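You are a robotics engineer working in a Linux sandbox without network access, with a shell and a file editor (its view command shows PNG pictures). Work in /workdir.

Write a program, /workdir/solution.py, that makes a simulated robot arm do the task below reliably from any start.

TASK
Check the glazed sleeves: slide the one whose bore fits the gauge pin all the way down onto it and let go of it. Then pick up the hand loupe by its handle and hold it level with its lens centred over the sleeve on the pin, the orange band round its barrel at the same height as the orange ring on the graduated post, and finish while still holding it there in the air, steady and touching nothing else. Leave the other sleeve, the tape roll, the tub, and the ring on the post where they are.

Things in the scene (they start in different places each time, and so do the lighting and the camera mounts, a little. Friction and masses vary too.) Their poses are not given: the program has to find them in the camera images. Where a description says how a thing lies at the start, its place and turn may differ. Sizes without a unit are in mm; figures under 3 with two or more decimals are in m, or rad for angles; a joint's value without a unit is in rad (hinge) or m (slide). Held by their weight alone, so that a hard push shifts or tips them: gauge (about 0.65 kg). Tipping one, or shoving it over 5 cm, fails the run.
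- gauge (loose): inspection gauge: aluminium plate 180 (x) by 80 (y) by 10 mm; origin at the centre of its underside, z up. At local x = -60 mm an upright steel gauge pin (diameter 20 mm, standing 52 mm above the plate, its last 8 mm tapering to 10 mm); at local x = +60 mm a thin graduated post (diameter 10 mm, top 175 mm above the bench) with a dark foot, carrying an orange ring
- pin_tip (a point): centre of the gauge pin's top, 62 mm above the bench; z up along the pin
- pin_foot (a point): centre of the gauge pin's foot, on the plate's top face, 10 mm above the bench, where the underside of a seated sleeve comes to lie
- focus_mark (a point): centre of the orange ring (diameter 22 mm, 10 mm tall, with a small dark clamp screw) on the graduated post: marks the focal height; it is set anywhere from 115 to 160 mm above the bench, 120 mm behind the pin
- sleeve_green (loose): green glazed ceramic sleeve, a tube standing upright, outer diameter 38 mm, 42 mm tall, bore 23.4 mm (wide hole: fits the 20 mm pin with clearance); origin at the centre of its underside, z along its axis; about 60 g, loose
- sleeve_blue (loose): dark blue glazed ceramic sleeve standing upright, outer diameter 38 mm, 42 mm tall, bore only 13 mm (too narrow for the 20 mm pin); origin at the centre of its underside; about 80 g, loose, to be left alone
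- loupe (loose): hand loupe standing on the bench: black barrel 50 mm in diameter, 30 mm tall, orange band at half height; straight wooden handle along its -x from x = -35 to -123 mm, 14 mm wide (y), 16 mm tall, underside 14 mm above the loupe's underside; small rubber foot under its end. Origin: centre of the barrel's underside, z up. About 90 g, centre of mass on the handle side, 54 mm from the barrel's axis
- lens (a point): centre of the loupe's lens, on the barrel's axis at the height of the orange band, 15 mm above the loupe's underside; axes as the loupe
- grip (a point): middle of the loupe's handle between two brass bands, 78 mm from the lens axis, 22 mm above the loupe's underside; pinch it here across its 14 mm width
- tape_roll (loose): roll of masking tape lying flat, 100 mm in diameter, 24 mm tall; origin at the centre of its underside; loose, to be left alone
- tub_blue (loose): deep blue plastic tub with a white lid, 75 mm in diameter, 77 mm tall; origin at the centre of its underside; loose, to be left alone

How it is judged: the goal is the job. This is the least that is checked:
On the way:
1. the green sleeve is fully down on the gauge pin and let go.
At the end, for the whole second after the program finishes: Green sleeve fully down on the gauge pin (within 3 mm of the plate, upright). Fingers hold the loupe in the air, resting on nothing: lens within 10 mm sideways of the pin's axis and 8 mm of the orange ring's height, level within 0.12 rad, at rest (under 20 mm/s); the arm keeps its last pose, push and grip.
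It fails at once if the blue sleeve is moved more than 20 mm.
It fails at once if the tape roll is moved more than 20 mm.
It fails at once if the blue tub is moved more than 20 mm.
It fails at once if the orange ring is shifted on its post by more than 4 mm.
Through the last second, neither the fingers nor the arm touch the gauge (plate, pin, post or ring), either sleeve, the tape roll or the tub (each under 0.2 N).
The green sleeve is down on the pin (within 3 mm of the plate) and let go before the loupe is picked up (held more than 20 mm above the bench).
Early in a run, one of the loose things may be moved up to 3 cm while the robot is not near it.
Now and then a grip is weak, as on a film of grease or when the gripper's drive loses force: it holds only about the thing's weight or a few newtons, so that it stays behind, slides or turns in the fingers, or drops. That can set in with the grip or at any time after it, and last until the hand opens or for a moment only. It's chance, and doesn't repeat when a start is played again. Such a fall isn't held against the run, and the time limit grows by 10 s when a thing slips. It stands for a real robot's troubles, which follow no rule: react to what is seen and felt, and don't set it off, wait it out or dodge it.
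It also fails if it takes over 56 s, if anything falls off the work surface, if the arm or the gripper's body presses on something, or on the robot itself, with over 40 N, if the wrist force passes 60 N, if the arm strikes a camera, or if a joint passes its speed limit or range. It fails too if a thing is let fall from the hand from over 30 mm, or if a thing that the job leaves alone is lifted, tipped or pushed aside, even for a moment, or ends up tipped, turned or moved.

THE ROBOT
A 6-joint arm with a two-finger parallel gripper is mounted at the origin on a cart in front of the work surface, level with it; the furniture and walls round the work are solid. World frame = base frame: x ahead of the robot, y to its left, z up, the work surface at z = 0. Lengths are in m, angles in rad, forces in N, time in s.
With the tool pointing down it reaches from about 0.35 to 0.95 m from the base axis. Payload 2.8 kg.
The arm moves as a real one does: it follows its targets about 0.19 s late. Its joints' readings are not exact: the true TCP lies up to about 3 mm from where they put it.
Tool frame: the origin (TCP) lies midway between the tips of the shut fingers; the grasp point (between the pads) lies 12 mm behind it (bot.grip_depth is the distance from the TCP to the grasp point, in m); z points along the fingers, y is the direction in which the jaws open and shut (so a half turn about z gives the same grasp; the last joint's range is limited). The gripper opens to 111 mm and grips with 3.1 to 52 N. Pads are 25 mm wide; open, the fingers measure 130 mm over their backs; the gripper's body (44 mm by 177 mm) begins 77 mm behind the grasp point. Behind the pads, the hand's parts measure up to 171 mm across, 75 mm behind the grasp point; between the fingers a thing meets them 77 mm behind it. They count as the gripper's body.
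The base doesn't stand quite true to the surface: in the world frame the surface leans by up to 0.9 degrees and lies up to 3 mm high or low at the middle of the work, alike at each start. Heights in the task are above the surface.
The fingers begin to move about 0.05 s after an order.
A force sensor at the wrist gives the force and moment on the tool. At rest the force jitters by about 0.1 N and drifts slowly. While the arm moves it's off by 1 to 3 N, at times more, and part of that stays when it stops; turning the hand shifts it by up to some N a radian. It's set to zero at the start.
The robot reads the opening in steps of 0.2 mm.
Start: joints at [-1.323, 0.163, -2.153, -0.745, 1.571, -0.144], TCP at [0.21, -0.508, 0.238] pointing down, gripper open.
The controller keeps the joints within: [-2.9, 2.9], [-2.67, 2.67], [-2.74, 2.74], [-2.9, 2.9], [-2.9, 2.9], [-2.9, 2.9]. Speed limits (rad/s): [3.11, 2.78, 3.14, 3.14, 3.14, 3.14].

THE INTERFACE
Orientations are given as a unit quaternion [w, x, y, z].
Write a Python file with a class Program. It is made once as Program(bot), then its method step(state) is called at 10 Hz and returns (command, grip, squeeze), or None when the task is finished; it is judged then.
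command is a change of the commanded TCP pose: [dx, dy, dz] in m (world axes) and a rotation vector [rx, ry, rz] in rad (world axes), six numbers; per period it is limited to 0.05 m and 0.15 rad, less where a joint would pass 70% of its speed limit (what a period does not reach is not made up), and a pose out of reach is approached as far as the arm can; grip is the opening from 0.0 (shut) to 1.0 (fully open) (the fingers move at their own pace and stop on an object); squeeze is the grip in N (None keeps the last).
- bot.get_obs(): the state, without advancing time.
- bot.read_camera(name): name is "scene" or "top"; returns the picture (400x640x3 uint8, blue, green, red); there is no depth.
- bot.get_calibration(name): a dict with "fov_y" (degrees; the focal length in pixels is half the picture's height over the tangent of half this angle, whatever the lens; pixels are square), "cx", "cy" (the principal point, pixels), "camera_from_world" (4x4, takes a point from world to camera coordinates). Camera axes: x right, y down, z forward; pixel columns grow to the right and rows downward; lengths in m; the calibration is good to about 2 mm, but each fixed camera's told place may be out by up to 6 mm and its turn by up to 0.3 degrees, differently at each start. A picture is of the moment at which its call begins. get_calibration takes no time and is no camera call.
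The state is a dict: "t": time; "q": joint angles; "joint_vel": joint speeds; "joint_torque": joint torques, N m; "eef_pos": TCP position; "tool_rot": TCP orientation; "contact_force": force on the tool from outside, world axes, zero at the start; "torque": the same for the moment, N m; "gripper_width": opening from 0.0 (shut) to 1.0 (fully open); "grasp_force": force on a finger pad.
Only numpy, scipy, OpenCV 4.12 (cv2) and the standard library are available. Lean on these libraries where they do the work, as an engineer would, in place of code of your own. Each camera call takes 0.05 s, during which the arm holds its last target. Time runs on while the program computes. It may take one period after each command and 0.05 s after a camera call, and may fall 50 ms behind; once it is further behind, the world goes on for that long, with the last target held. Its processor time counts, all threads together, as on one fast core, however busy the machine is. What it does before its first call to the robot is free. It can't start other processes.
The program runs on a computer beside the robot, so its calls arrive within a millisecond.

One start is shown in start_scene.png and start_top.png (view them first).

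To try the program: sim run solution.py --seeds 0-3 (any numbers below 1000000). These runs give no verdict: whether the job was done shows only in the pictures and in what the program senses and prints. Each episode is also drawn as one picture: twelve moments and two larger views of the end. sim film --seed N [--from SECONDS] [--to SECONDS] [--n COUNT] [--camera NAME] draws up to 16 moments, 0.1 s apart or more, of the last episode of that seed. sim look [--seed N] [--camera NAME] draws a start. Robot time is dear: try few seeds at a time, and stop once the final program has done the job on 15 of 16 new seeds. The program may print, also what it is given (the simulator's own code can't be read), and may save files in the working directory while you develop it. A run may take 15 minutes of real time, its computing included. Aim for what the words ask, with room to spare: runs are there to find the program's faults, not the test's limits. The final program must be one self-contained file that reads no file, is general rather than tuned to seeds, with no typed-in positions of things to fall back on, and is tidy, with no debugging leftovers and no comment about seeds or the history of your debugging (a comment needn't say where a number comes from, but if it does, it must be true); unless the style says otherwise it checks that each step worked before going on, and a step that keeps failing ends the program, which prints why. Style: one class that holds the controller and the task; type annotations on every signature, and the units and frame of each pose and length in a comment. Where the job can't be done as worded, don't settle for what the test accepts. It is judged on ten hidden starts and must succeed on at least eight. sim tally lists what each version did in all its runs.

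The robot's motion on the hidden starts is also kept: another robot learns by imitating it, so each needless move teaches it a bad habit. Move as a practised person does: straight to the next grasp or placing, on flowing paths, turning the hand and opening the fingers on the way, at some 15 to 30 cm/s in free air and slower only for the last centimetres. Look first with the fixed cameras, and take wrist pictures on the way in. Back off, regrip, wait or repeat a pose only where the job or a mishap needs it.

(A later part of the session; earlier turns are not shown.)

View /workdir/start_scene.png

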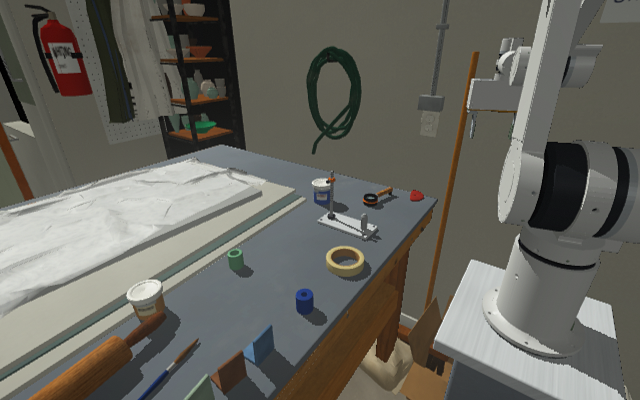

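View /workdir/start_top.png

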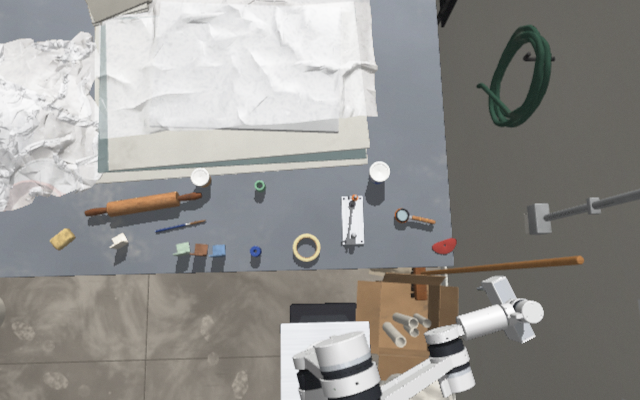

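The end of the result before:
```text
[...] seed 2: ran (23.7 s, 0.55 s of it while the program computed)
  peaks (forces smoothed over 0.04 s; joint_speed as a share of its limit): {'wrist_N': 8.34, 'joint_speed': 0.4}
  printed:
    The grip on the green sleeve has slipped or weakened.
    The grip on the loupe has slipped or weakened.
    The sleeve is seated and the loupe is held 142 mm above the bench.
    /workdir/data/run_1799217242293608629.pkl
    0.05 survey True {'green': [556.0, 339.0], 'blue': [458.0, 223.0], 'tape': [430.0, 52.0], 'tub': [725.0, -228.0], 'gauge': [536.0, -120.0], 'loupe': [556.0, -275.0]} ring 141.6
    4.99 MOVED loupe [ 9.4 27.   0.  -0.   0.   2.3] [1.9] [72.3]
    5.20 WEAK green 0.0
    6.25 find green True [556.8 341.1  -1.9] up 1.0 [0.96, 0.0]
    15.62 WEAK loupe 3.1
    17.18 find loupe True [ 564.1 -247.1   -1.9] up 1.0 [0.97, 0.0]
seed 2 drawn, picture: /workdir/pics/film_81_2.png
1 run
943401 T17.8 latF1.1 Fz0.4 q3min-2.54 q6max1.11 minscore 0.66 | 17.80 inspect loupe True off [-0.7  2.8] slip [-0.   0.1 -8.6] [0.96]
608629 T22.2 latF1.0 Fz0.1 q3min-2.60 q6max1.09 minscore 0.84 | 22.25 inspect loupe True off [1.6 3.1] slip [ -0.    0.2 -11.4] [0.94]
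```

```bash
cd /workdir; md5sum solution.py; sim run solution.py --seeds 700-707 | tee final1.log | grep -v -e drawn -e printed
```

```text
37ca6a1bdef778702d15dd90df8fa795  solution.py
seed 700: ran (22.84 s, 0.44 s of it while the program computed)
  peaks (forces smoothed over 0.04 s; joint_speed as a share of its limit): {'wrist_N': 9.56, 'joint_speed': 0.31}
    The grip on the loupe has slipped or weakened.
    The sleeve is seated and the loupe is held 156 mm above the bench.
seed 701: ran (15.72 s, 0.22 s of it while the program computed)
  peaks (forces smoothed over 0.04 s; joint_speed as a share of its limit): {'wrist_N': 9.28, 'joint_speed': 0.51}
    The sleeve is seated and the loupe is held 156 mm above the bench.
seed 702: ran (16.12 s, 0.22 s of it while the program computed)
  peaks (forces smoothed over 0.04 s; joint_speed as a share of its limit): {'wrist_N': 9.23, 'joint_speed': 0.34}
    The sleeve is seated and the loupe is held 140 mm above the bench.
seed 703: ran (17.13 s, 0.23 s of it while the program computed)
  peaks (forces smoothed over 0.04 s; joint_speed as a share of its limit): {'wrist_N': 8.8, 'joint_speed': 0.33}
    The sleeve is seated and the loupe is held 138 mm above the bench.
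seed 704: ran (18.35 s, 0.25 s of it while the program computed)
  peaks (forces smoothed over 0.04 s; joint_speed as a share of its limit): {'wrist_N': 8.71, 'joint_speed': 0.34}
    The sleeve is seated and the loupe is held 135 mm above the bench.
seed 705: ran (17.07 s, 0.28 s of it while the program computed)
  peaks (forces smoothed over 0.04 s; joint_speed as a share of its limit): {'wrist_N': 9.86, 'joint_speed': 0.2}
    The sleeve is seated and the loupe is held 144 mm above the bench.
seed 706: ran (15.55 s, 0.3 s of it while the program computed)
  peaks (forces smoothed over 0.04 s; joint_speed as a share of its limit): {'wrist_N': 9.21, 'joint_speed': 0.28}
    The sleeve is seated and the loupe is held 158 mm above the bench.
seed 707: ran (18.92 s, 0.52 s of it while the program computed)
  peaks (forces smoothed over 0.04 s; joint_speed as a share of its limit): {'wrist_N': 10.17, 'joint_speed': 0.23}
    The grip on the loupe has slipped or weakened.
    The sleeve is seated and the loupe is held 158 mm above the bench.
8 run
```

```bash
cd /workdir; sim run solution.py --seeds 708-715 | tee final2.log | grep -v -e drawn -e printed; cat final1.log final2.log | grep drawn | awk '{print $5}' > films.txt; for s in $(seq 700 715); do p=$(sim film --seed $s --n 2 --camera top | awk '{print $2}'); cp $p data/ends_$s.png; done; python - <<'E'
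import cv2,numpy as np
print(cv2.imread('data/ends_700.png').shape)
T=[]
for f in open('films.txt').read().split():
    im=cv2.imread(f);a=cv2.resize(im[675+140:675+340,600+220:600+440],None,fx=2,fy=2,interpolation=cv2.INTER_CUBIC);cv2.putText(a,f[-7:-4],(5,22),0,.7,(0,0,255),2);T.append(a)
cv2.imwrite('a.png',np.vstack([np.hstack(T[i:i+4]) for i in range(0,16,4)]))
E
```

View /workdir/a.png

View /workdir/data/ends_700.png

```text
seed 708: ran (15.68 s, 0.33 s of it while the program computed)
  peaks (forces smoothed over 0.04 s; joint_speed as a share of its limit): {'wrist_N': 6.02, 'joint_speed': 0.31}
    The sleeve is seated and the loupe is held 127 mm above the bench.
seed 709: ran (16.67 s, 0.22 s of it while the program computed)
  peaks (forces smoothed over 0.04 s; joint_speed as a share of its limit): {'wrist_N': 7.97, 'joint_speed': 0.34}
    The sleeve is seated and the loupe is held 153 mm above the bench.
seed 710: ran (15.33 s, 0.28 s of it while the program computed)
  peaks (forces smoothed over 0.04 s; joint_speed as a share of its limit): {'wrist_N': 9.21, 'joint_speed': 0.27}
    The sleeve is seated and the loupe is held 158 mm above the bench.
seed 711: ran (17.04 s, 0.24 s of it while the program computed)
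  peaks (forces smoothed over 0.04 s; joint_speed as a share of its limit): {'wrist_N': 10.53, 'joint_speed': 0.41}
    The sleeve is seated and the loupe is held 124 mm above the bench.
seed 712: ran (15.76 s, 0.21 s of it while the program computed)
  peaks (forces smoothed over 0.04 s; joint_speed as a share of its limit): {'wrist_N': 9.25, 'joint_speed': 0.47}
    The sleeve is seated and the loupe is held 143 mm above the bench.
seed 713: ran (16.47 s, 0.32 s of it while the program computed)
  peaks (forces smoothed over 0.04 s; joint_speed as a share of its limit): {'wrist_N': 8.49, 'joint_speed': 0.31}
    The sleeve is seated and the loupe is held 140 mm above the bench.
seed 714: ran (17.07 s, 0.37 s of it while the program computed)
  peaks (forces smoothed over 0.04 s; joint_speed as a share of its limit): {'wrist_N': 8.0, 'joint_speed': 0.47}
    The sleeve is seated and the loupe is held 129 mm above the bench.
seed 715: ran (17.6 s, 0.3 s of it while the program computed)
  peaks (forces smoothed over 0.04 s; joint_speed as a share of its limit): {'wrist_N': 4.46, 'joint_speed': 0.36}
    The sleeve is seated and the loupe is held 116 mm above the bench.
8 run
(450, 1200, 3)
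```

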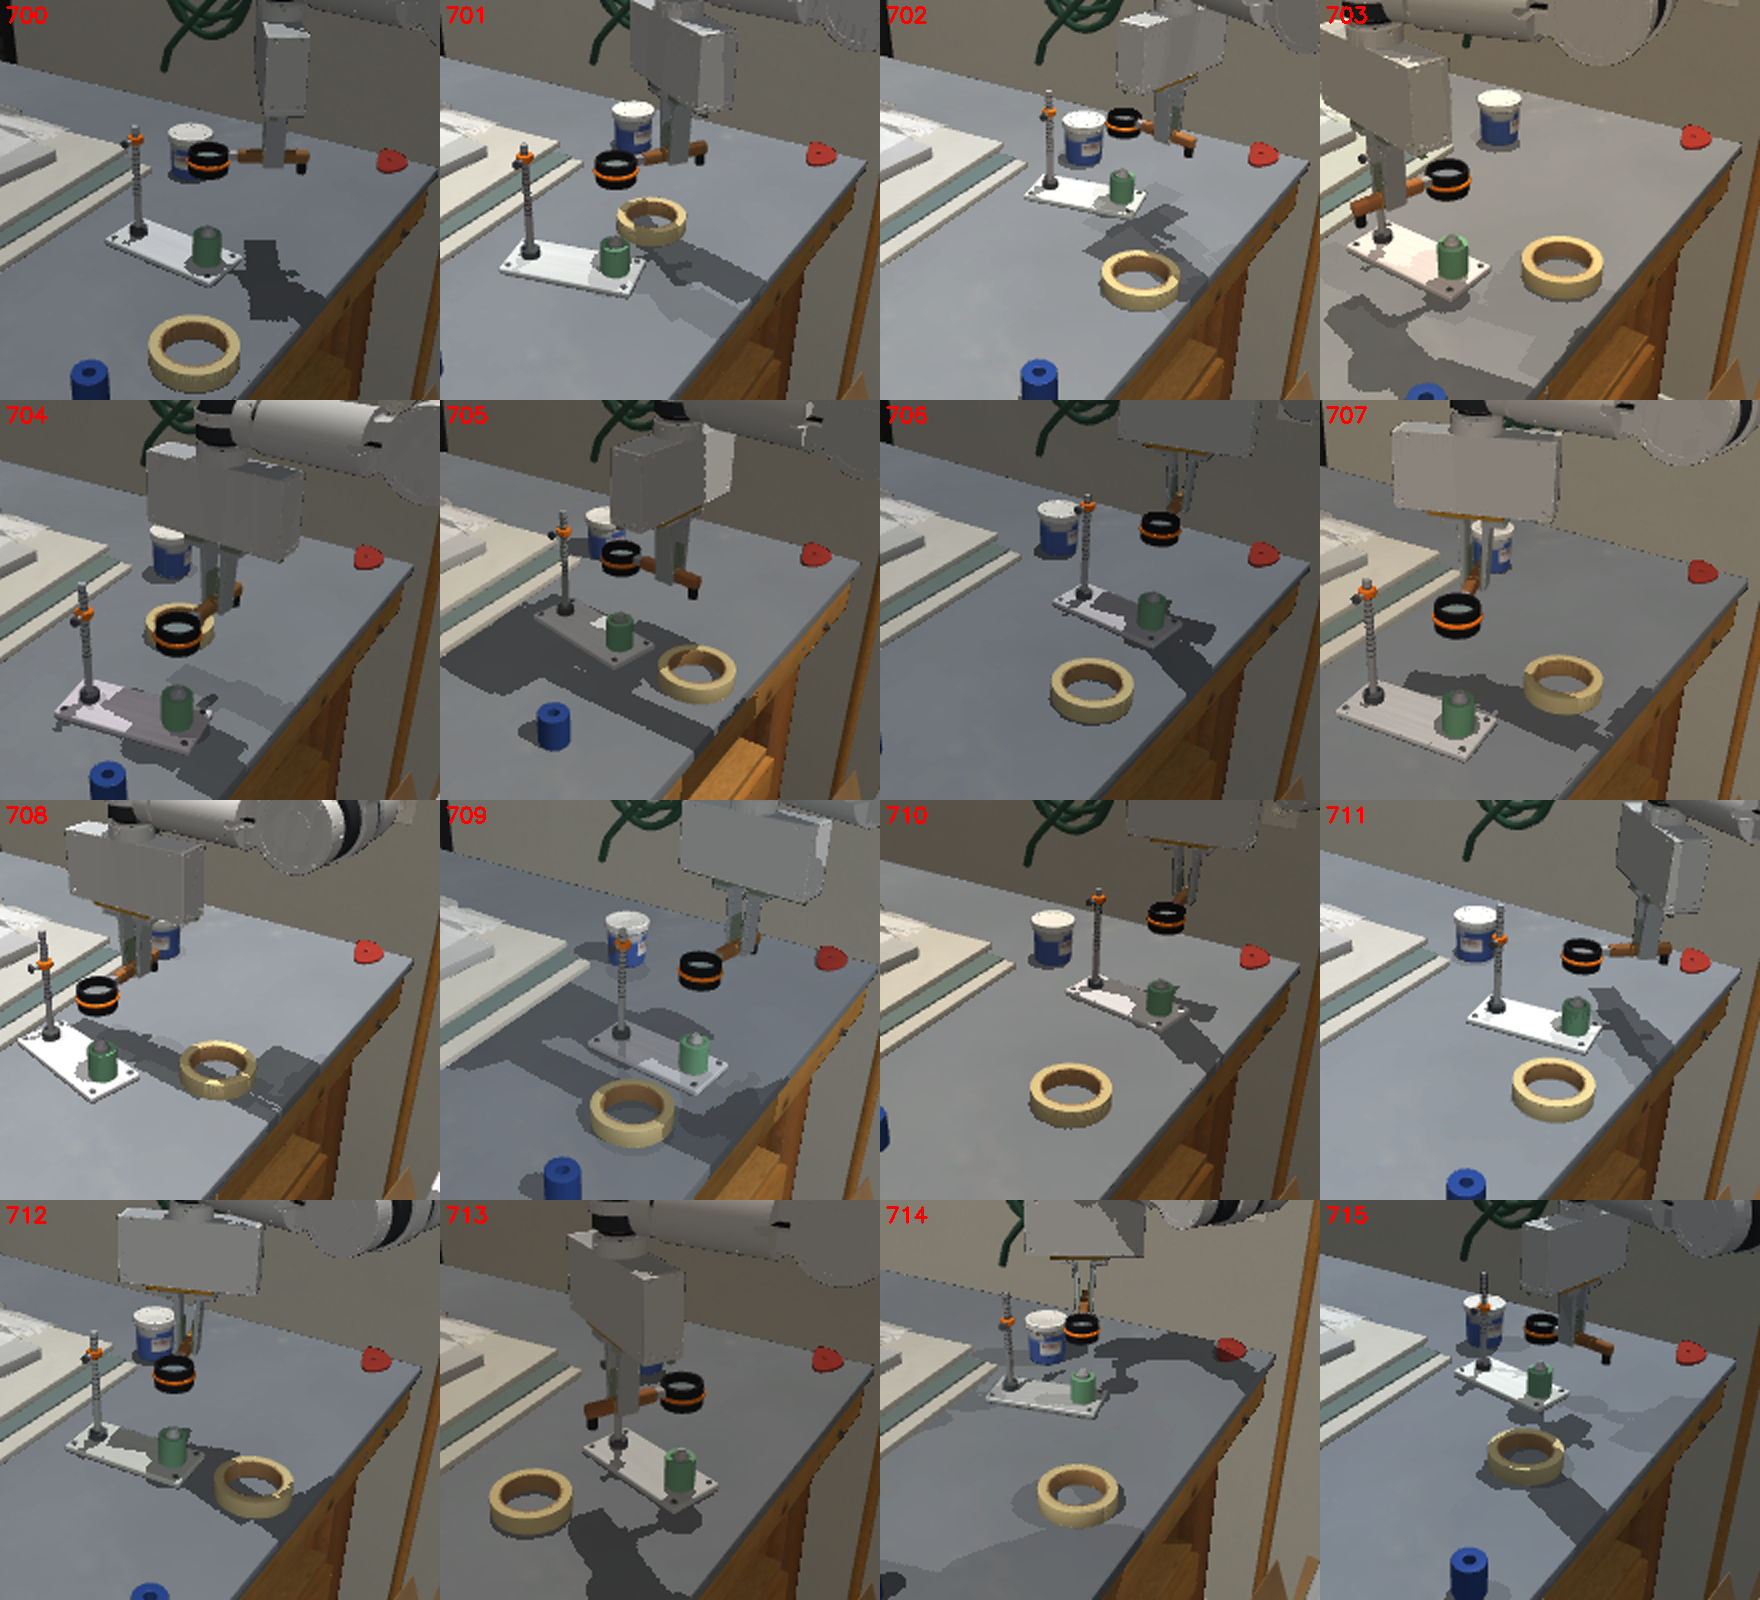

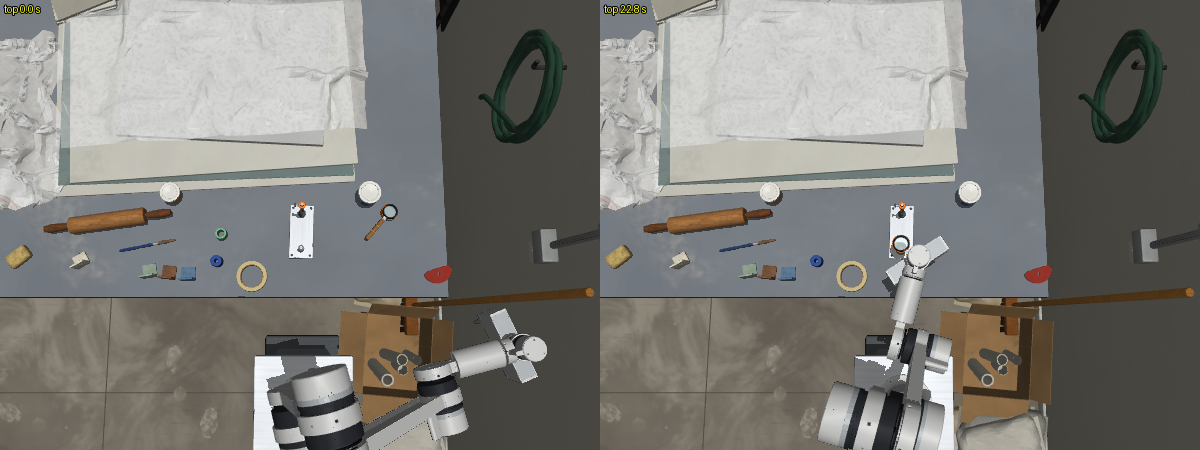

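```bash
cd /workdir && md5sum solution.py && python3 - <<'E'
import cv2, numpy as np
T=[]
for s in range(700,716):
    im=cv2.imread(f'data/ends_{s}.png'); w=im.shape[1]//2
    a,b=im[:,:w],im[:,w:]
    d=cv2.absdiff(a,b)
    c=lambda x:x[130:330,110:490]
    t=np.hstack([c(a),np.clip(c(d).astype(int)*3,0,255).astype(np.uint8)])
    cv2.putText(t,str(s),(4,18),0,0.6,(0,0,255),2)
    T.append(t)
for k in range(2):
    cv2.imwrite(f'd{k}.png',np.vstack([np.hstack(T[k*8+2*i:k*8+2*i+2]) for i in range(4)]))
E
sim tally | tail -30
```

View /workdir/d0.png

View /workdir/d1.png

```text
37ca6a1bdef778702d15dd90df8fa795  solution.py
versions 1-11: 56 runs
version 12, dev.py: 1 runs, on seeds 10; peak wrist force 43 N, highest fall 7 mm, largest shift of a thing to be left alone 0 mm
version 13, dev.py: 1 runs, on seeds 3; peak wrist force 5 N, highest fall 2 mm, largest shift of a thing to be left alone 0 mm
version 14, dev.py: 1 runs, on seeds 10; peak wrist force 2 N, highest fall 2 mm, largest shift of a thing to be left alone 0 mm
version 15, dev.py: 4 runs, on seeds 101,103,111-112; peak wrist force 10 N, highest fall 0 mm, largest shift of a thing to be left alone 3 mm
version 16, dev.py: 3 runs, on seeds 8-9,112; peak wrist force 10 N, highest fall 0 mm, largest shift of a thing to be left alone 2 mm
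version 17, solution.py: 8 runs, on seeds 500-507; peak wrist force 22 N, highest fall 1 mm, largest shift of a thing to be left alone 6 mm
version 18, dev.py: 1 runs, on seeds 506; peak wrist force 22 N, highest fall 1 mm, largest shift of a thing to be left alone 8 mm
version 19, dev.py: 1 runs, on seeds 506; peak wrist force 6 N, highest fall 0 mm, largest shift of a thing to be left alone 3 mm
version 20, dev.py: 3 runs, on seeds 8-9,506; peak wrist force 10 N, highest fall 0 mm, largest shift of a thing to be left alone 2 mm
version 21, dev.py: 1 runs, on seeds 506; peak wrist force 8 N, highest fall 0 mm, largest shift of a thing to be left alone 0 mm
version 22, dev.py: 1 runs, on seeds 2; peak wrist force 8 N, highest fall 0 mm, largest shift of a thing to be left alone 0 mm
version 23, solution.py as it stands: 16 runs, on seeds 700-715; peak wrist force 10 N, highest fall 0 mm, largest shift of a thing to be left alone 6 mm
```

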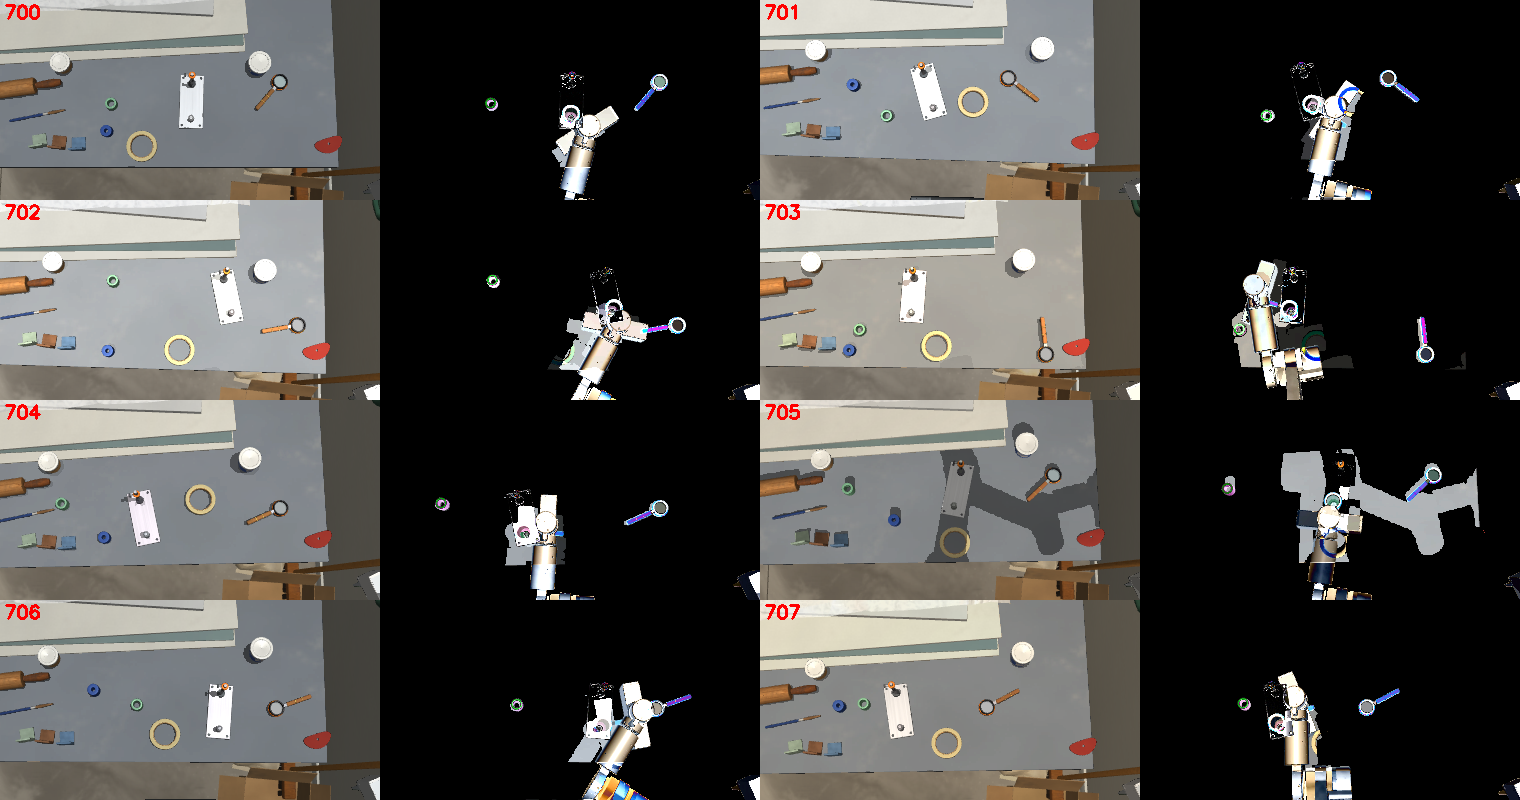

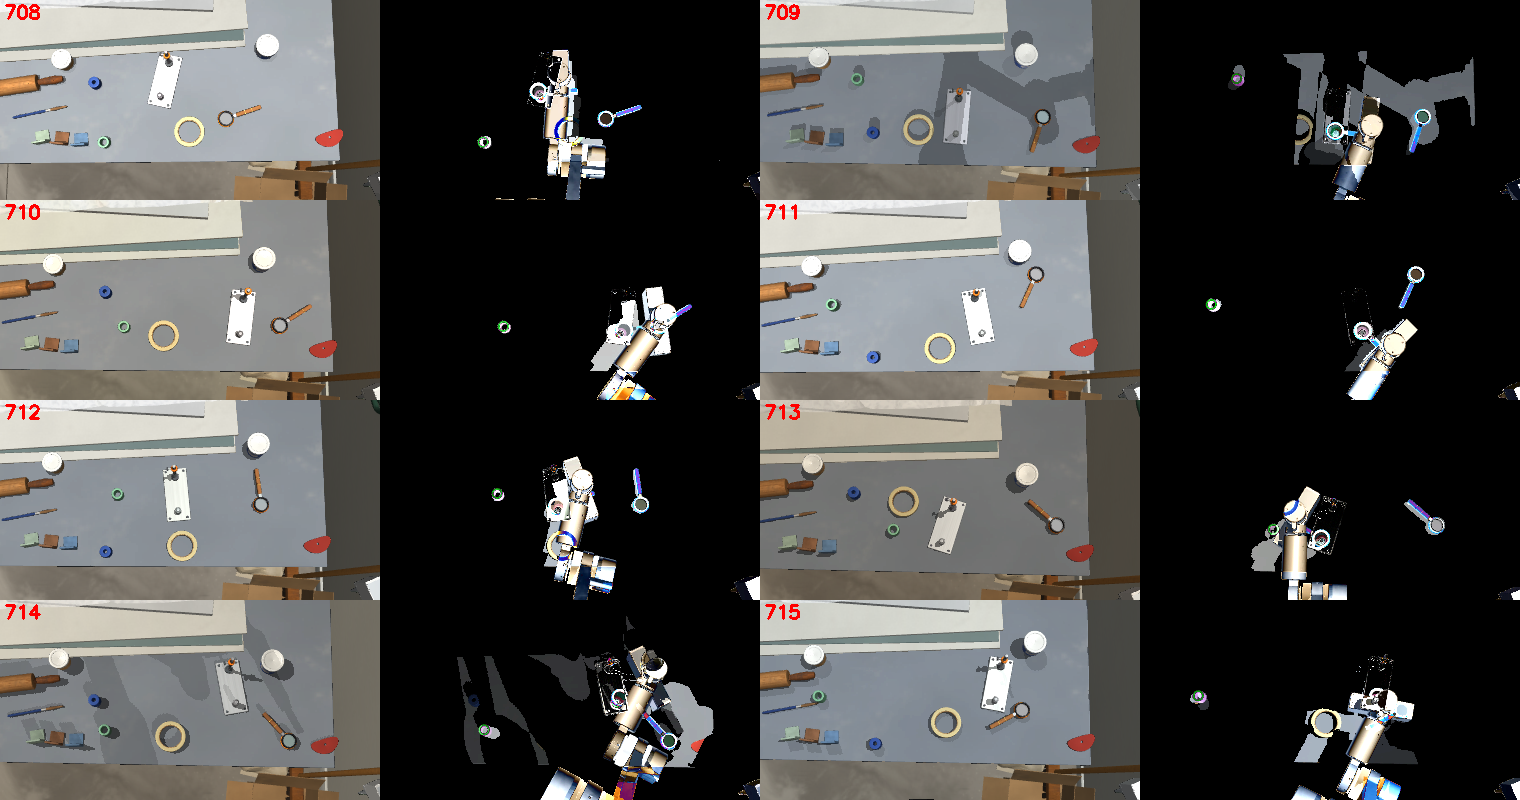

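```bash
cd /workdir && ls -t | head -30; sim --help 2>&1 | head -30; sim tally --help 2>&1 | head; grep -rl "715" /tmp/bash_jobs.$UID/*/stdout 2>/dev/null | head
```

```bash
cd /workdir && cat solution.py
```

```text
d1.png
d0.png
a.png
data
pics
films.txt
final2.log
final1.log
dev.py
b.png
fA.txt
solution.py
t10.py
v.txt
t9.py
t8.py
f1.txt
fC.txt
t7.py
t6.py
dbg.txt
f2.txt
fB.txt
c.png
offl_bot.py
t5.py
show.py
summ.py
kin.py
offl.py
usage: sim [-h] {run,look,film,tally} ...

positional arguments:
  {run,look,film,tally}

options:
  -h, --help            show this help message and exit
usage: sim tally [-h] [program]

positional arguments:
  program

options:
  -h, --help  show this help message and exit
```

```text
"""Seat the green sleeve on the gauge pin, then hold the loupe over it at the ring's height.

Lengths are in m, angles in rad, forces in N, times in s. A pose is a 4x4 matrix that takes
points from a thing's own frame to the frame named beside it. "World" is the base frame as the
cameras see it; "base" is the same frame as the joints report it. They differ by a few mm.

Things are found by fitting their outlines to both cameras' pictures. What the fingers hold is
measured in the same way while it is carried, so each placing is aimed by the thing itself.
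"""
from collections.abc import Callable, Generator, Iterator, Sequence
from itertools import product
from typing import Any

import cv2
import numpy as np
from scipy.interpolate import BPoly
from scipy.optimize import least_squares
from scipy.spatial import ConvexHull
from scipy.spatial.transform import Rotation

Array = np.ndarray
Vector = Sequence[float] | Array
Solid = tuple[str, Array, Array]  # tone of its outline, corners, face planes (m, own frame)
View = dict[str, Any]             # one picture with its camera
Path = dict[str, Any]             # a timed path of the TCP
Steps = Generator[None, None, Any]  # yields once a control period

UP = np.array([0.0, 0.0, 1.0])
# Bench top in the world, z = a + b x + c y (m): fitted to both cameras, alike at each start.
BENCH = np.array([-0.003, 0.002, 0.0])
PERIOD = 0.1          # s
LAG = 0.18            # s, of the arm behind its target
INNER_REACH = 0.415   # m from the base axis; some 2 cm nearer, the elbow meets its limit
STROKE = 0.111        # m, full opening of the jaws
CRUISE = 0.27         # m/s in free air
TURN_RATE = 1.2       # rad/s
MARGIN = 0.022        # m, kept between the hand with its load and other things
ROOM = 0.014          # m, wanted beside the fingers at a grasp
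CLUTTER_HEIGHT = 0.07  # m, assumed for anything unknown on the bench
ARCH_POINTS = 61
ATTEMPTS = 5


# ---------------------------------------------------------------- geometry

def pose(xyz: Vector = (0, 0, 0), turn: Vector = (0, 0, 0)) -> Array:
    """Pose from a position (m) and a rotation vector (rad)."""
    out = np.eye(4)
    out[:3, :3] = cv2.Rodrigues(np.array(turn, float))[0]
    out[:3, 3] = xyz
    return out


def apply(frame: Array, points: Vector) -> Array:
    """Points (m) taken through a pose."""
    return np.asarray(points) @ frame[:3, :3].T + frame[:3, 3]


def difference(start: Array, end: Array) -> Array:
    """Shift (m) and rotation vector (rad) from one pose to another, in their common axes."""
    turn = Rotation.from_matrix(end[:3, :3] @ start[:3, :3].T).as_rotvec()
    return np.concatenate([end[:3, 3] - start[:3, 3], turn])


def displaced(frame: Array, change: Array) -> Array:
    """The pose after a shift and turn as `difference` gives them."""
    out = pose(turn=change[3:]) @ frame
    out[:3, 3] = frame[:3, 3] + change[:3]
    return out


def heading(vector: Array) -> float:
    """Direction of a world vector seen from above (rad)."""
    return float(np.arctan2(vector[1], vector[0]))


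def wrap(angle: float) -> float:
    return (angle + np.pi) % (2 * np.pi) - np.pi


def capped(vector: Array, length: float) -> Array:
    return vector * min(1.0, length / (np.linalg.norm(vector) + 1e-12))


def bench_z(points: Vector) -> Array:
    """World z (m) of the bench under world points."""
    return BENCH[0] + np.asarray(points)[..., :2] @ BENCH[1:]


def on_bench(x: float, y: float, yaw: float = 0.0) -> Array:
    """World pose of a thing standing on the bench at x, y (m)."""
    return pose((x, y, bench_z((x, y))), (BENCH[2], -BENCH[1], 0)) @ pose(turn=yaw * UP)


def resting(frame: Array) -> tuple[Array, Array]:
    """Split a world pose into its place (x, y in m, yaw) and its pose in that place's `on_bench` frame."""
    place = np.append(frame[:2, 3], heading(frame[:, 0]))
    return place, np.linalg.inv(on_bench(*place)) @ frame


def grid(reach: float, step: float) -> Array:
    """Level shifts (m) filling a square."""
    ticks = step * np.arange(-round(reach / step), round(reach / step) + 1)
    return np.array([(x, y, 0.0) for x, y in product(ticks, ticks)])


def solid(tone: str, corners: Array) -> Solid:
    return tone, corners, np.unique(ConvexHull(corners).equations.round(7), axis=0)


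def box(tone: str, x: Vector, y: Vector, z: Vector) -> Solid:
    """A box between the given bounds (m, own frame)."""
    return solid(tone, np.array(list(product(x, y, z)), float))


def drum(tone: str, *rims: tuple[float, float], x: float = 0.0) -> Solid:
    """An upright round body through rims of (radius, z), its axis at x (m, own frame)."""
    angles = np.linspace(0, 2 * np.pi, 24, endpoint=False)
    return solid(tone, np.array([(x + r * np.cos(a), r * np.sin(a), z) for r, z in rims for a in angles]))


# ---------------------------------------------------------------- the things (m, own frames)

PIN_FOOT = np.array([-0.06, 0.0, 0.010])   # gauge frame
POST = np.array([0.06, 0.0, 0.0])          # gauge frame
PIN_LENGTH = 0.052
SLEEVE_MIDDLE = np.array([0.0, 0.0, 0.021])  # sleeve frame
LYING = pose((0, 0, 0.019), (np.pi / 2, 0, 0)) @ pose(-SLEEVE_MIDDLE)  # a sleeve on its side, `on_bench` frame
SLEEVE_GRIP = np.array([0.0, 0.0, 0.027])    # sleeve frame
LOUPE_GRIP = np.array([-0.078, 0.0, 0.022])  # loupe frame
LENS = np.array([0.0, 0.0, 0.015])           # loupe frame
BARREL_RIM = np.array([0.025, 0.0, 0.0])     # loupe frame: what a drooping loupe touches down on
PINCH = {"green": (0.038, 20.0), "loupe": (0.014, 35.0)}  # width between the pads (m), squeeze (N)
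TITLES = {"green": "green sleeve", "loupe": "loupe"}
JAW_ROOMS = (0.03, 0.024, 0.019)             # how much wider than a thing the jaws may open

# What the cameras see of each thing; a solid without a tone only hides others.
MODELS = {
    "green": [drum("green", (0.0187, 0), (0.0187, 0.040), (0.0175, 0.042))],
    "blue": [drum("blue", (0.0187, 0), (0.0187, 0.040), (0.0175, 0.042))],
    "tape": [drum("yellow", (0.050, 0), (0.050, 0.024))],
    "tub": [drum("light", (0.0375, 0.075), (0.0375, 0.077))],
    "gauge": [box("light", (-0.09, 0.09), (-0.04, 0.04), (0.0088, 0.009)),
              drum("dark", (0.012, 0.010), (0.012, 0.020), x=POST[0]),
              drum("", (0.007, 0.020), (0.007, 0.175), x=POST[0]),
              drum("", (0.012, 0.011), (0.012, 0.064), x=PIN_FOOT[0])],
    "ring": [drum("orange", (0.011, -0.005), (0.011, 0.005)), drum("", (0.005, 0.005), (0.005, 0.04))],
    "loupe": [drum("dark", (0.025, 0.018), (0.025, 0.030)),
              drum("orange", (0.026, 0.012), (0.026, 0.018)),
              box("orange", (-0.123, -0.036), (-0.006, 0.006), (0.015, 0.029))],
}
# From above, a sleeve's wall is too dim to see: only its top face shows.
TOP_FACES = {name: [drum(name, (0.0183, 0.038), (0.0183, 0.042))] for name in ("green", "blue")}
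# Upright cylinders to keep clear of: x in the thing's frame, radius, height.
BULK = {
    "green": [(0, 0.019, 0.042)], "blue": [(0, 0.019, 0.042)],
    "tape": [(0, 0.050, 0.024)], "tub": [(0, 0.038, 0.077)],
    "gauge": [(-0.06, 0.019, 0.062), (0.06, 0.028, 0.175), (-0.05, 0.05, 0.01), (0.05, 0.05, 0.01)],
    "loupe": [(0, 0.026, 0.03), (-0.045, 0.015, 0.03), (-0.078, 0.015, 0.03), (-0.11, 0.015, 0.03)],
}
# Points on a carried thing's surface.
SKIN = {
    "green": drum("", (0.019, 0), (0.019, 0.042))[1][::3],
    "loupe": np.vstack([drum("", (0.026, 0), (0.026, 0.03))[1][::3],
                        [(x, 0, 0) for x in np.linspace(-0.123, -0.035, 5)]]),
}
# Points that tie the two cameras together.
LANDMARKS = [("green", (0, 0, 0.03)), ("blue", (0, 0, 0.03)), ("tape", (0, 0, 0.012)),
             ("tub", (0, 0, 0.076)), ("gauge", PIN_FOOT), ("gauge", (0.06, 0, 0.01)),
             ("loupe", (0, 0, 0.022)), ("loupe", LOUPE_GRIP)]

# The hand, in the tool frame. A finger's y is counted from its pad.
FINGER = box("", (-0.014, 0.014), (-0.001, 0.012), (-0.095, 0.002))
BODY = box("", (-0.026, 0.026), (-0.093, 0.093), (-0.17, -0.086))
# Where the wrist link and the rest of the arm may be: from the TCP, x back along the arm, z up.
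ARM = [box("", (-0.045, 0.2), (-0.05, 0.05), (0.16, 0.3)), box("", (0.155, 0.5), (-0.08, 0.16), (0.16, 0.65))]


def shows_turn(name: str, frame: Array) -> bool:
    """Whether a thing at a pose looks different when turned about the vertical."""
    return name in ("gauge", "loupe") or frame[2, 2] < 0.5


def pinch(point: Vector, yaw: float, tilt: float = 0.0) -> Array:
    """Pose of the pads at a point (m) of an upright frame: pointing down, turned by `yaw`,
    and leaning so as to point `tilt` towards the frame's x."""
    return pose(point, (0, -tilt, 0)) @ pose(turn=yaw * UP) @ pose(turn=(np.pi, 0, 0))


def hand_skin(opening: float) -> Array:
    """Points on the hand (m, tool frame) with the jaws `opening` (m) apart."""
    back = opening / 2 + 0.010
    return np.array([*product((-0.0125, 0.0125), (-back, 0, back), (0, -0.03, -0.06)),
                     *product((-0.022, 0.022), np.linspace(-0.0885, 0.0885, 9), (-0.086,)),
                     *product((-0.04, 0.04), (-0.02, 0.02), (-0.17,))])


# ---------------------------------------------------------------- vision

def tones(picture: Array) -> dict[str, Array]:
    """Colour measures, each scaled so that a clear outline is a step of 1 or more."""
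    blue, green, red = cv2.split(picture.astype(np.float32))
    grey = (blue + green + red) / 3
    return {"green": np.maximum(green - np.maximum(red, blue), -8) / 20,
            "blue": np.maximum(blue - np.maximum(red, green), 0) / 35,
            "yellow": (np.minimum(red, green) - blue) / 30,
            "orange": (red - green).clip(-6, 60) / 30, "light": grey / 45, "dark": grey / -35}


def project(view: View, points: Array) -> Array:
    """Pixels of world points (m)."""
    seen = apply(view["extrinsic"], points)
    return view["focal"] * seen[..., :2] / seen[..., 2:] + view["centre"]


def unproject(view: View, pixel: Array, height: float) -> Array:
    """World point (m) seen at a pixel, `height` (m) above the bench."""
    camera = np.linalg.inv(view["extrinsic"])
    origin, ray = camera[:3, 3], camera[:3, :3] @ np.append((pixel - view["centre"]) / view["focal"], 1)
    return origin + ray * (bench_z(origin) + height - origin[2]) / (ray[2] - ray[:2] @ BENCH[1:])


def sample(image: Array, pixels: Array) -> Array:
    return cv2.remap(image, pixels.astype(np.float32), None, cv2.INTER_LINEAR,
                     borderMode=cv2.BORDER_REPLICATE)


def hidden(points: Array, eye: Array, faces: Array) -> Array:
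    """Whether a convex solid lies between each point and the eye (m, the solid's frame)."""
    rate = (eye - points) @ faces[:, :3].T
    rate[np.abs(rate) < 1e-9] = 1e-9
    crossing = -(points @ faces[:, :3].T + faces[:, 3]) / rate
    enter = np.where(rate < 0, crossing, 0).max(axis=1).clip(0)
    leave = np.where(rate < 0, 1, crossing).min(axis=1)
    return leave - enter > 2e-3


def outline(view: View, name: str, frame: Array) -> Iterator[tuple[str, Array, Array]]:
    """Visible outline of a thing at a world pose: tone, points (m, own frame), image normals."""
    eye = np.linalg.inv(view["extrinsic"])[:3, 3]
    from_above = view["name"] == "top" and name in TOP_FACES and frame[2, 2] > 0.9
    model = TOP_FACES[name] if from_above else MODELS[name]
    for tone, corners, own in model:
        if not tone:
            continue
        pixels = project(view, apply(frame, corners))
        loop = cv2.convexHull(pixels.astype(np.float32), returnPoints=False).ravel()
        loop = np.append(loop, loop[0])
        sides = np.diff(pixels[loop], axis=0)
        lengths = np.linalg.norm(sides, axis=1)
        ends = np.cumsum(lengths)
        along = np.arange(0.5, ends[-1], max(1.0, ends[-1] / 90))
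        side = np.searchsorted(ends, along)
        share = ((ends[side] - along) / lengths[side])[:, None]
        points = share * corners[loop[side]] + (1 - share) * corners[loop[side + 1]]
        normals = sides[side][:, ::-1] * (1, -1) / lengths[side, None]
        seen = np.ones(len(points), bool)
        for place, faces in view["screens"] + [(frame, part[2]) for part in model if part[2] is not own]:
            inverse = np.linalg.inv(place)
            seen &= ~hidden(apply(inverse @ frame, points), apply(inverse, eye), faces)
        if seen.any():
            yield tone, points[seen], normals[seen]


def match(views: list[View], name: str, frame: Array, shifts: Array = np.zeros((1, 3))) -> Array:
    """Share of the outline that shows in the pictures, for each shift (m) of a world pose."""
    total, count = np.zeros(len(shifts)), 0
    for view in views:
        moves = project(view, frame[:3, 3] + shifts) - project(view, frame[:3, 3])
        for tone, points, normals in outline(view, name, frame):
            pixels, image = project(view, apply(frame, points)) + moves[:, None], view["tones"][tone]
            total += (sample(image, pixels - normals) - sample(image, pixels + normals)).clip(-1, 1).sum(axis=1)
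            count += len(points)
    return total / max(count, 20)


def edges(view: View, name: str, frame: Array) -> Array:
    """Edges found near a thing's outline: rows of point (m, own frame), normal and pixel."""
    steps = np.arange(-2.5, 2.6, 0.25)
    rows = [np.zeros((0, 7))]
    for tone, points, normals in outline(view, name, frame):
        pixels = project(view, apply(frame, points))
        profile = sample(view["tones"][tone], pixels[:, None] + steps[:, None] * normals[:, None])
        drop = (profile[:, :-4] - profile[:, 4:]).clip(0)
        peak, height = drop.argmax(axis=1), drop.max(axis=1)
        near = np.abs(np.arange(drop.shape[1]) - peak[:, None]) <= 4
        weight = (drop - 0.6 * height[:, None]).clip(0) * near + 1e-9
        offset = weight @ steps[2:-2] / weight.sum(axis=1)
        clear = (height > 0.35) & (peak > 0) & (peak < drop.shape[1] - 1)
        rows.append(np.hstack([points, normals, pixels + offset[:, None] * normals])[clear])
    return np.vstack(rows)


def refine(views: list[View], name: str, place: Callable[[Array], Array], start: Vector,
           spread: Vector) -> tuple[Array, float]:
    """Fit the parameters of a world pose, start +- spread, to the edges; also gives the match."""
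    start, spread = np.array(start, float), np.array(spread, float)
    params = start.copy()

    def misses(marks: list[Array], trial: Array) -> Array:
        frame = place(trial)
        return np.concatenate([((project(view, apply(frame, m[:, :3])) - m[:, 5:]) * m[:, 3:5]).sum(axis=1)
                               for view, m in zip(views, marks)])

    for _ in range(3):
        marks = [edges(view, name, place(params)) for view in views]
        miss = misses(marks, params)
        slope = np.array([(misses(marks, params + d) - miss) / 1e-5 for d in 1e-5 * np.eye(len(params))]).T
        change = np.zeros(len(params))
        for _ in range(4):  # Gauss-Newton with Cauchy weights
            weighted = slope.T / (1 + ((miss + slope @ change) / 0.5) ** 2)
< truncated lines 312-781 >
....inv(tcp) @ self.things[name], pads[:3, 3])
        self.load, self.grasp_axes, self.slip = name, tcp[:3, :3], np.zeros(3)
        return True

    def _blocked(self) -> bool:
        """Whether the hand has run into something; if so, it gives way."""
        force = self.state["contact_force"]
        if np.linalg.norm(force) < 12:
            return False
        print("The hand has run into something.")
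        self.aim = pose(capped(force, 0.008)) @ self._tcp()
        return True

    def _weak(self) -> bool:
        return self.state["grasp_force"] < 0.75 * self.squeeze

    def _placing(self, frame: Array) -> Array:
        """TCP pose (base) that puts the load at a world pose."""
        return pose(-self.offset) @ frame @ np.linalg.inv(self._held())

    def _empty(self) -> bool:
        """Whether the fingers have shut further than the load would let them."""
        return self._width() < PINCH[self.load][0] - 0.005

    def _carry(self, path: Path, goal: Callable[[], Array]) -> Steps:
        """Take the load along a path, watching and feeling it; False as soon as it should be regripped."""
        sleeve, duration = self.load == "green", path["times"][-1]
        unseen = weak = 0
        gauge_due = sleeve and duration > 2
        for count, left in enumerate(self._follow(path, goal), 1):
            yield
            if self._blocked():
                return False
            weak = weak + 1 if self._weak() else 0
            if (count > 1 and count % 3 == 1) or weak or (sleeve and unseen):
                unseen = 0 if self._inspect([self._view("scene")]) else unseen + 1
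            elif gauge_due and left < 1.5:
                gauge_due = False
                self._update([self._view("top")], "gauge")
            # Past half way, the pin is the nearest place to put a sliding sleeve.
            slide, turn = (0.018, 0.3) if sleeve and left < duration / 2 else (0.006, 0.1)
            slipped = np.abs(self.slip[:2]).max() > slide or abs(self.slip[2]) > turn
            lifting = self.state["eef_pos"][2] < path["start"][2, 3] + 0.03
            loose = weak >= 2 if lifting else weak >= 5 and not sleeve
            if slipped or loose or self._empty() or (sleeve and unseen > 1):
                print(f"The grip on the {TITLES[self.load]} has slipped or weakened.")
                return False
        return True

    def _release(self, name: str) -> Steps:
        """Open the jaws just clear of a thing."""
        width = PINCH[name][0]
        self.opening, self.load = width + JAW_ROOMS[-1], ""
        for _ in range(10):
            yield
            if self._width() > width + 0.008:
                break
        self.touching = False

    # ------------------------------------------------------------ mishaps

    def _put_back(self) -> Steps:
        """Stand the load where it was picked up. A loupe that droops is laid down over its barrel's rim."""
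        name, home = self.load, self.things[self.load]
        pads = np.array([0, 0, -self.bot.grip_depth])

        def leaning(droop: float) -> Array:
            if name == "green":
                return self._placing(home)
            frame = home @ pose(BARREL_RIM, (0, droop, 0)) @ pose(-BARREL_RIM)
            tcp = home @ np.linalg.inv(self.grasp)
            tcp[:3, 3] = apply(frame @ np.linalg.inv(self._held()), pads) - tcp[:3, :3] @ pads - self.offset
            return tcp

        def droop() -> float:
            return max(0.0, self.slip[2] * self.grasp[1, 1])

        def goal() -> Array:
            return leaning(droop())

        yield
        self._inspect([self._view("scene")])
        far = np.linalg.norm(difference(self.aim, goal())[:2]) > 0.04
        for count, _ in enumerate(self._follow(self._plan(goal(), 0.02 * far, 0.02 * far), goal)):
            yield
            if self._empty() or self.state["contact_force"][2] > 8:
                self.aim = self._tcp()
                break
            if count % 2:
                self._inspect([self._view("scene")])
        if name == "loupe" and not self._empty():
            self.squeeze = 4.0  # light enough for the handle to pivot between the pads
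            for angle in np.linspace(0, np.pi, 3 + int(droop() / 0.08))[1:]:
                self.aim = leaning(droop() * (1 + np.cos(angle)) / 2)
                yield
        self.touching = True
        yield from self._settle(0.004)

    def _find(self, name: str, near: Array, least: float) -> bool:
        """Look for a thing that has left the fingers near a world pose; True if it matches by `least`."""
        views = scene, top = [self._view("scene"), self._view("top")]
        self._update(views, "gauge")
        if name == "loupe":
            places = [resting(frame)[0] + turn * UP
                      for frame, turn in product((near, self.things[name]), (-0.2, 0, 0.2))]
            trials = [(places, 0.036, np.eye(4)), (candidates(top, name), 0.012, np.eye(4))]
        else:
            patches = blobs(scene, scene["tones"]["green"] > 0.8, SLEEVE_MIDDLE[2], (40, 900))
            places = [near[:3, 3] * (1, 1, 0), *candidates(top, name), *(spot * (1, 1, 0) for spot, _ in patches)]
            places = sorted(places, key=lambda place: np.linalg.norm(place[:2] - near[:2, 3]))[:4]
            turned = [place + yaw * UP for place in places for yaw in np.arange(0, np.pi, 0.3)]
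            trials = [(places, 0.021, np.eye(4)), (turned, 0.012, LYING)]
        best, found = least, None
        for (guesses, reach, rest), lift in product(trials, (0.0, PIN_FOOT[2])):
            frame, score = locate(views, name, guesses, reach, pose(lift * UP) @ rest)
            x, y, _ = apply(np.linalg.inv(self.things["gauge"]) @ frame, SLEEVE_MIDDLE)
            if score > best and (abs(x) < 0.09 and abs(y) < 0.04) == (lift > 0):
                best, found = score, frame
        if found is not None:
            self.things[name] = found
        return found is not None

    def _recover(self, name: str) -> Steps:
        """After a failed grasp, a slip or a drop: let go safely and find the thing again."""
        near = self.things[name]
        if self.load and not self._empty():
            yield from self._put_back()
        if self.load and self._empty():
            near = pose(self.offset) @ self._tcp() @ self._held(slip=np.zeros(3))
        yield from self._release(name)
        if self._find(name, near, 0.8):
            return
        x, y, _ = apply(pose(turn=-0.25 * UP), self.aim[:3, 3])  # step aside, as the hand may hide it
        aside = pinch((x, y, 0.2), heading(self.aim[:, 0]))
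        for _ in self._follow(self._plan(aside, 0.04, 0.0), lambda: aside):
            yield
        for _ in range(2):
            yield from self._settle(0.005)
            if self._find(name, near, 0.6):
                return
        raise RuntimeError(f"the {TITLES[name]} has fallen and does not lie so that it can be picked up")

    def _stand_up(self) -> Steps:
        """Pinch a lying sleeve with the hand leaning one way, swing it the other, and set it on its end."""
        frame = self.things["green"]
        middle, axis = apply(frame, SLEEVE_MIDDLE), frame[:3, 2]
        # Pointing far outward from the base would sink the wrist onto the bench.
        ways = [pose(middle, heading(way) * UP) for way in (axis, -axis)
                if np.cos(heading(way) - heading(middle)) < 0.35]
        options = [(way, way @ pinch(0.003 * UP, flip, 0.85)) for way, flip in product(ways, (0.0, np.pi))]
        centre, pads = min(options, key=lambda pair: self._awkwardness(self._over(pair[1]), self.aim, 0.07, "green"))
        if not (yield from self._pick("green", lambda: np.linalg.inv(frame) @ pads)):
            return
        centre = self.things["green"] @ np.linalg.inv(frame) @ centre
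        swung = pose(0.006 * UP) @ centre @ pose(turn=(0, 1.33, 0)) @ np.linalg.inv(centre)
        goal = self._placing(swung @ self.things["green"])
        for _ in self._follow(self._plan(goal, 0.025, 0.02), lambda: goal):
            yield
            if self._empty() or self._blocked():
                return
        yield from self._settle(0.003)
        yield from self._release("green")

    # ------------------------------------------------------------ task

    def _task(self) -> Steps:
        for _ in range(ATTEMPTS):
            if self._survey():
                break
            yield
        else:
            raise RuntimeError("the sleeve, the gauge with its ring or the loupe is not in the pictures")
        for name, job in (("green", self._seat_sleeve), ("loupe", self._present_loupe)):
            for _ in range(ATTEMPTS):
                if (yield from job()):
                    break
                yield from self._recover(name)
            else:
                raise RuntimeError(f"{ATTEMPTS} tries with the {TITLES[name]} have failed")
        print(f"The sleeve is seated and the loupe is held {self.ring_height * 1000:.0f} mm above the bench.")

    def _seated(self, views: list[View]) -> bool:
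        """Whether the sleeve is seen fully down on the pin."""
        seat = self.things["gauge"] @ pose(PIN_FOOT)
        shift, score = refine(views, "green", lambda p: seat @ pose(p), np.zeros(3), (0.001, 0.001, 0.003))
        return score > 0.5 and shift[2] < 0.003

    def _seat_sleeve(self) -> Steps:
        """Pick up the green sleeve, slide it down the pin and let go; True if it is then seen seated."""
        if np.linalg.norm(self.things["green"][:3, 3] - apply(self.things["gauge"], PIN_FOOT)) < 0.018:
            return True  # so near, it can only be on the pin
        if self.things["green"][2, 2] < 0.5:
            print("The green sleeve lies on its side.")
            yield from self._stand_up()
            return False
        if not (yield from self._pick("green", lambda: self._sleeve_pinch(self.things["green"]), doubt=0.03)):
            return False
        spin = heading((self._sleeve_pinch(self.things["gauge"] @ pose(PIN_FOOT)) @ self.grasp)[:, 0])

        def above(height: float) -> Array:
            """TCP pose (base) with the sleeve's underside `height` (m) above the pin's foot."""
            return self._placing(self.things["gauge"] @ pose(PIN_FOOT + height * UP, spin * UP))

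        entry = PIN_LENGTH + 0.006  # m above the pin's foot
        if not (yield from self._carry(self._plan(above(entry), 0.018, 0.012, 0.04), lambda: above(entry))):
            return False
        for _ in range(2):
            if (yield from self._slide_down(above, entry)):
                break
            if self._empty():
                return False
            print("The sleeve does not go down the pin.")
            yield from self._lift_and_look(above, entry)
        else:
            return False
        yield from self._release("green")
        views = [self._view("scene"), self._view("top")]
        self.things["green"] = self.things["gauge"] @ pose(PIN_FOOT)
        self._update(views, "loupe", "tub", "tape")
        return self._seated(views[:1])

    def _slide_down(self, above: Callable[[float], Array], height: float) -> Steps:
        """Lower the sleeve from `height` (m), giving way sideways, until it rests; True if on the plate."""
        forces = [self.state["contact_force"]]
        while not self._empty():
            actual = height + self.state["eef_pos"][2] - self.aim[2, 3]  # m above the pin's foot
            if actual > PIN_LENGTH + 0.002:
                forces.append(self.state["contact_force"])
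            push = self.state["contact_force"] - np.mean(forces[-4:], axis=0)
            sideways = push * (1, 1, 0)
            self.touching = self.touching or actual < PIN_LENGTH - 0.008 or np.linalg.norm(sideways) > 3
            if self.touching:
                self.nudge += capped(0.0002 * (sideways - capped(sideways, 2.0)), 0.001)
            self.squeeze = 8.0 if actual > PIN_LENGTH / 2 else 5.0  # light, so that a blocked sleeve gives
            if push[2] > (3 if actual < 0.006 else 7) or height < -0.008:
                self.aim = above(actual)
                return actual < 0.006
            speed = 0.04 if height > PIN_LENGTH - 0.015 else np.clip(3 * height, 0.015, 0.06)
            height -= PERIOD * speed * (0.3 if push[2] > 3 else 1)
            self.aim = above(height)
            yield
        return False

    def _lift_and_look(self, above: Callable[[float], Array], height: float) -> Steps:
        """Draw the sleeve back to `height` (m) and measure it and the gauge afresh."""
        self.squeeze = PINCH["green"][1]
        for _ in self._follow(self._plan(above(height), 0.0, 0.0), lambda: above(height)):
            yield
        self.touching = False
        yield from self._settle(0.003)
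        views = [self._view("scene"), self._view("top")]
        self._update(views, "gauge")
        self._inspect(views)
        self.aim = above(height)
        yield from self._settle(0.0015)

    def _focus(self, yaw: float) -> Array:
        """World pose of the loupe with its lens over the pin at the ring's height."""
        return self.things["gauge"] @ pose(np.append(PIN_FOOT[:2], self.ring_height) - LENS, yaw * UP)

    def _present_loupe(self) -> Steps:
        """Pick up the loupe and hold it over the pin; True once it is seen there, level and steady."""
        def cost(choice: tuple[float, float]) -> float:
            pick = self._over(self.things["loupe"] @ pinch(LOUPE_GRIP, choice[0]))
            hold = self._over(self._focus(choice[1]) @ pinch(LOUPE_GRIP, choice[0]))
            lens_hidden = max(0.0, abs(self._off_view(hold) - choice[0]) - 2.2)
            by_post = max(0.0, abs(choice[1]) - 1.8)
            return (self._awkwardness(pick, self.aim, 0.0, "loupe") + self._awkwardness(hold, pick, 0.0, "loupe")
                    + 3 * (lens_hidden + by_post))

        flip, yaw = min(product((0.0, np.pi), np.arange(-2.0, 2.01, 0.1)), key=cost)
        if not (yield from self._pick("loupe", lambda: self._handle_pinch(flip))):
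            return False

        def goal() -> Array:
            return self._placing(self._focus(yaw))

        if not (yield from self._carry(self._plan(goal(), 0.015, 0.0), goal)):
            return False
        slips = []
        for _ in range(20):
            yield
            seen = self._inspect([self._view("scene")])
            if self._empty() or abs(self.slip[2]) > 0.15:
                break
            slips.append(self.slip[2])
            miss = difference(self._tcp(), goal())
            if np.linalg.norm(difference(self.aim, goal())[:3]) > 0.0015:
                self.aim = goal()
            if (seen and not self._weak() and len(slips) >= 3 and np.ptp(slips[-3:]) < 0.012
                    and np.linalg.norm(miss[:3]) < 0.003 and np.linalg.norm(miss[3:]) < 0.03):
                return True
        print("The loupe does not stay level over the pin.")
        return False
```

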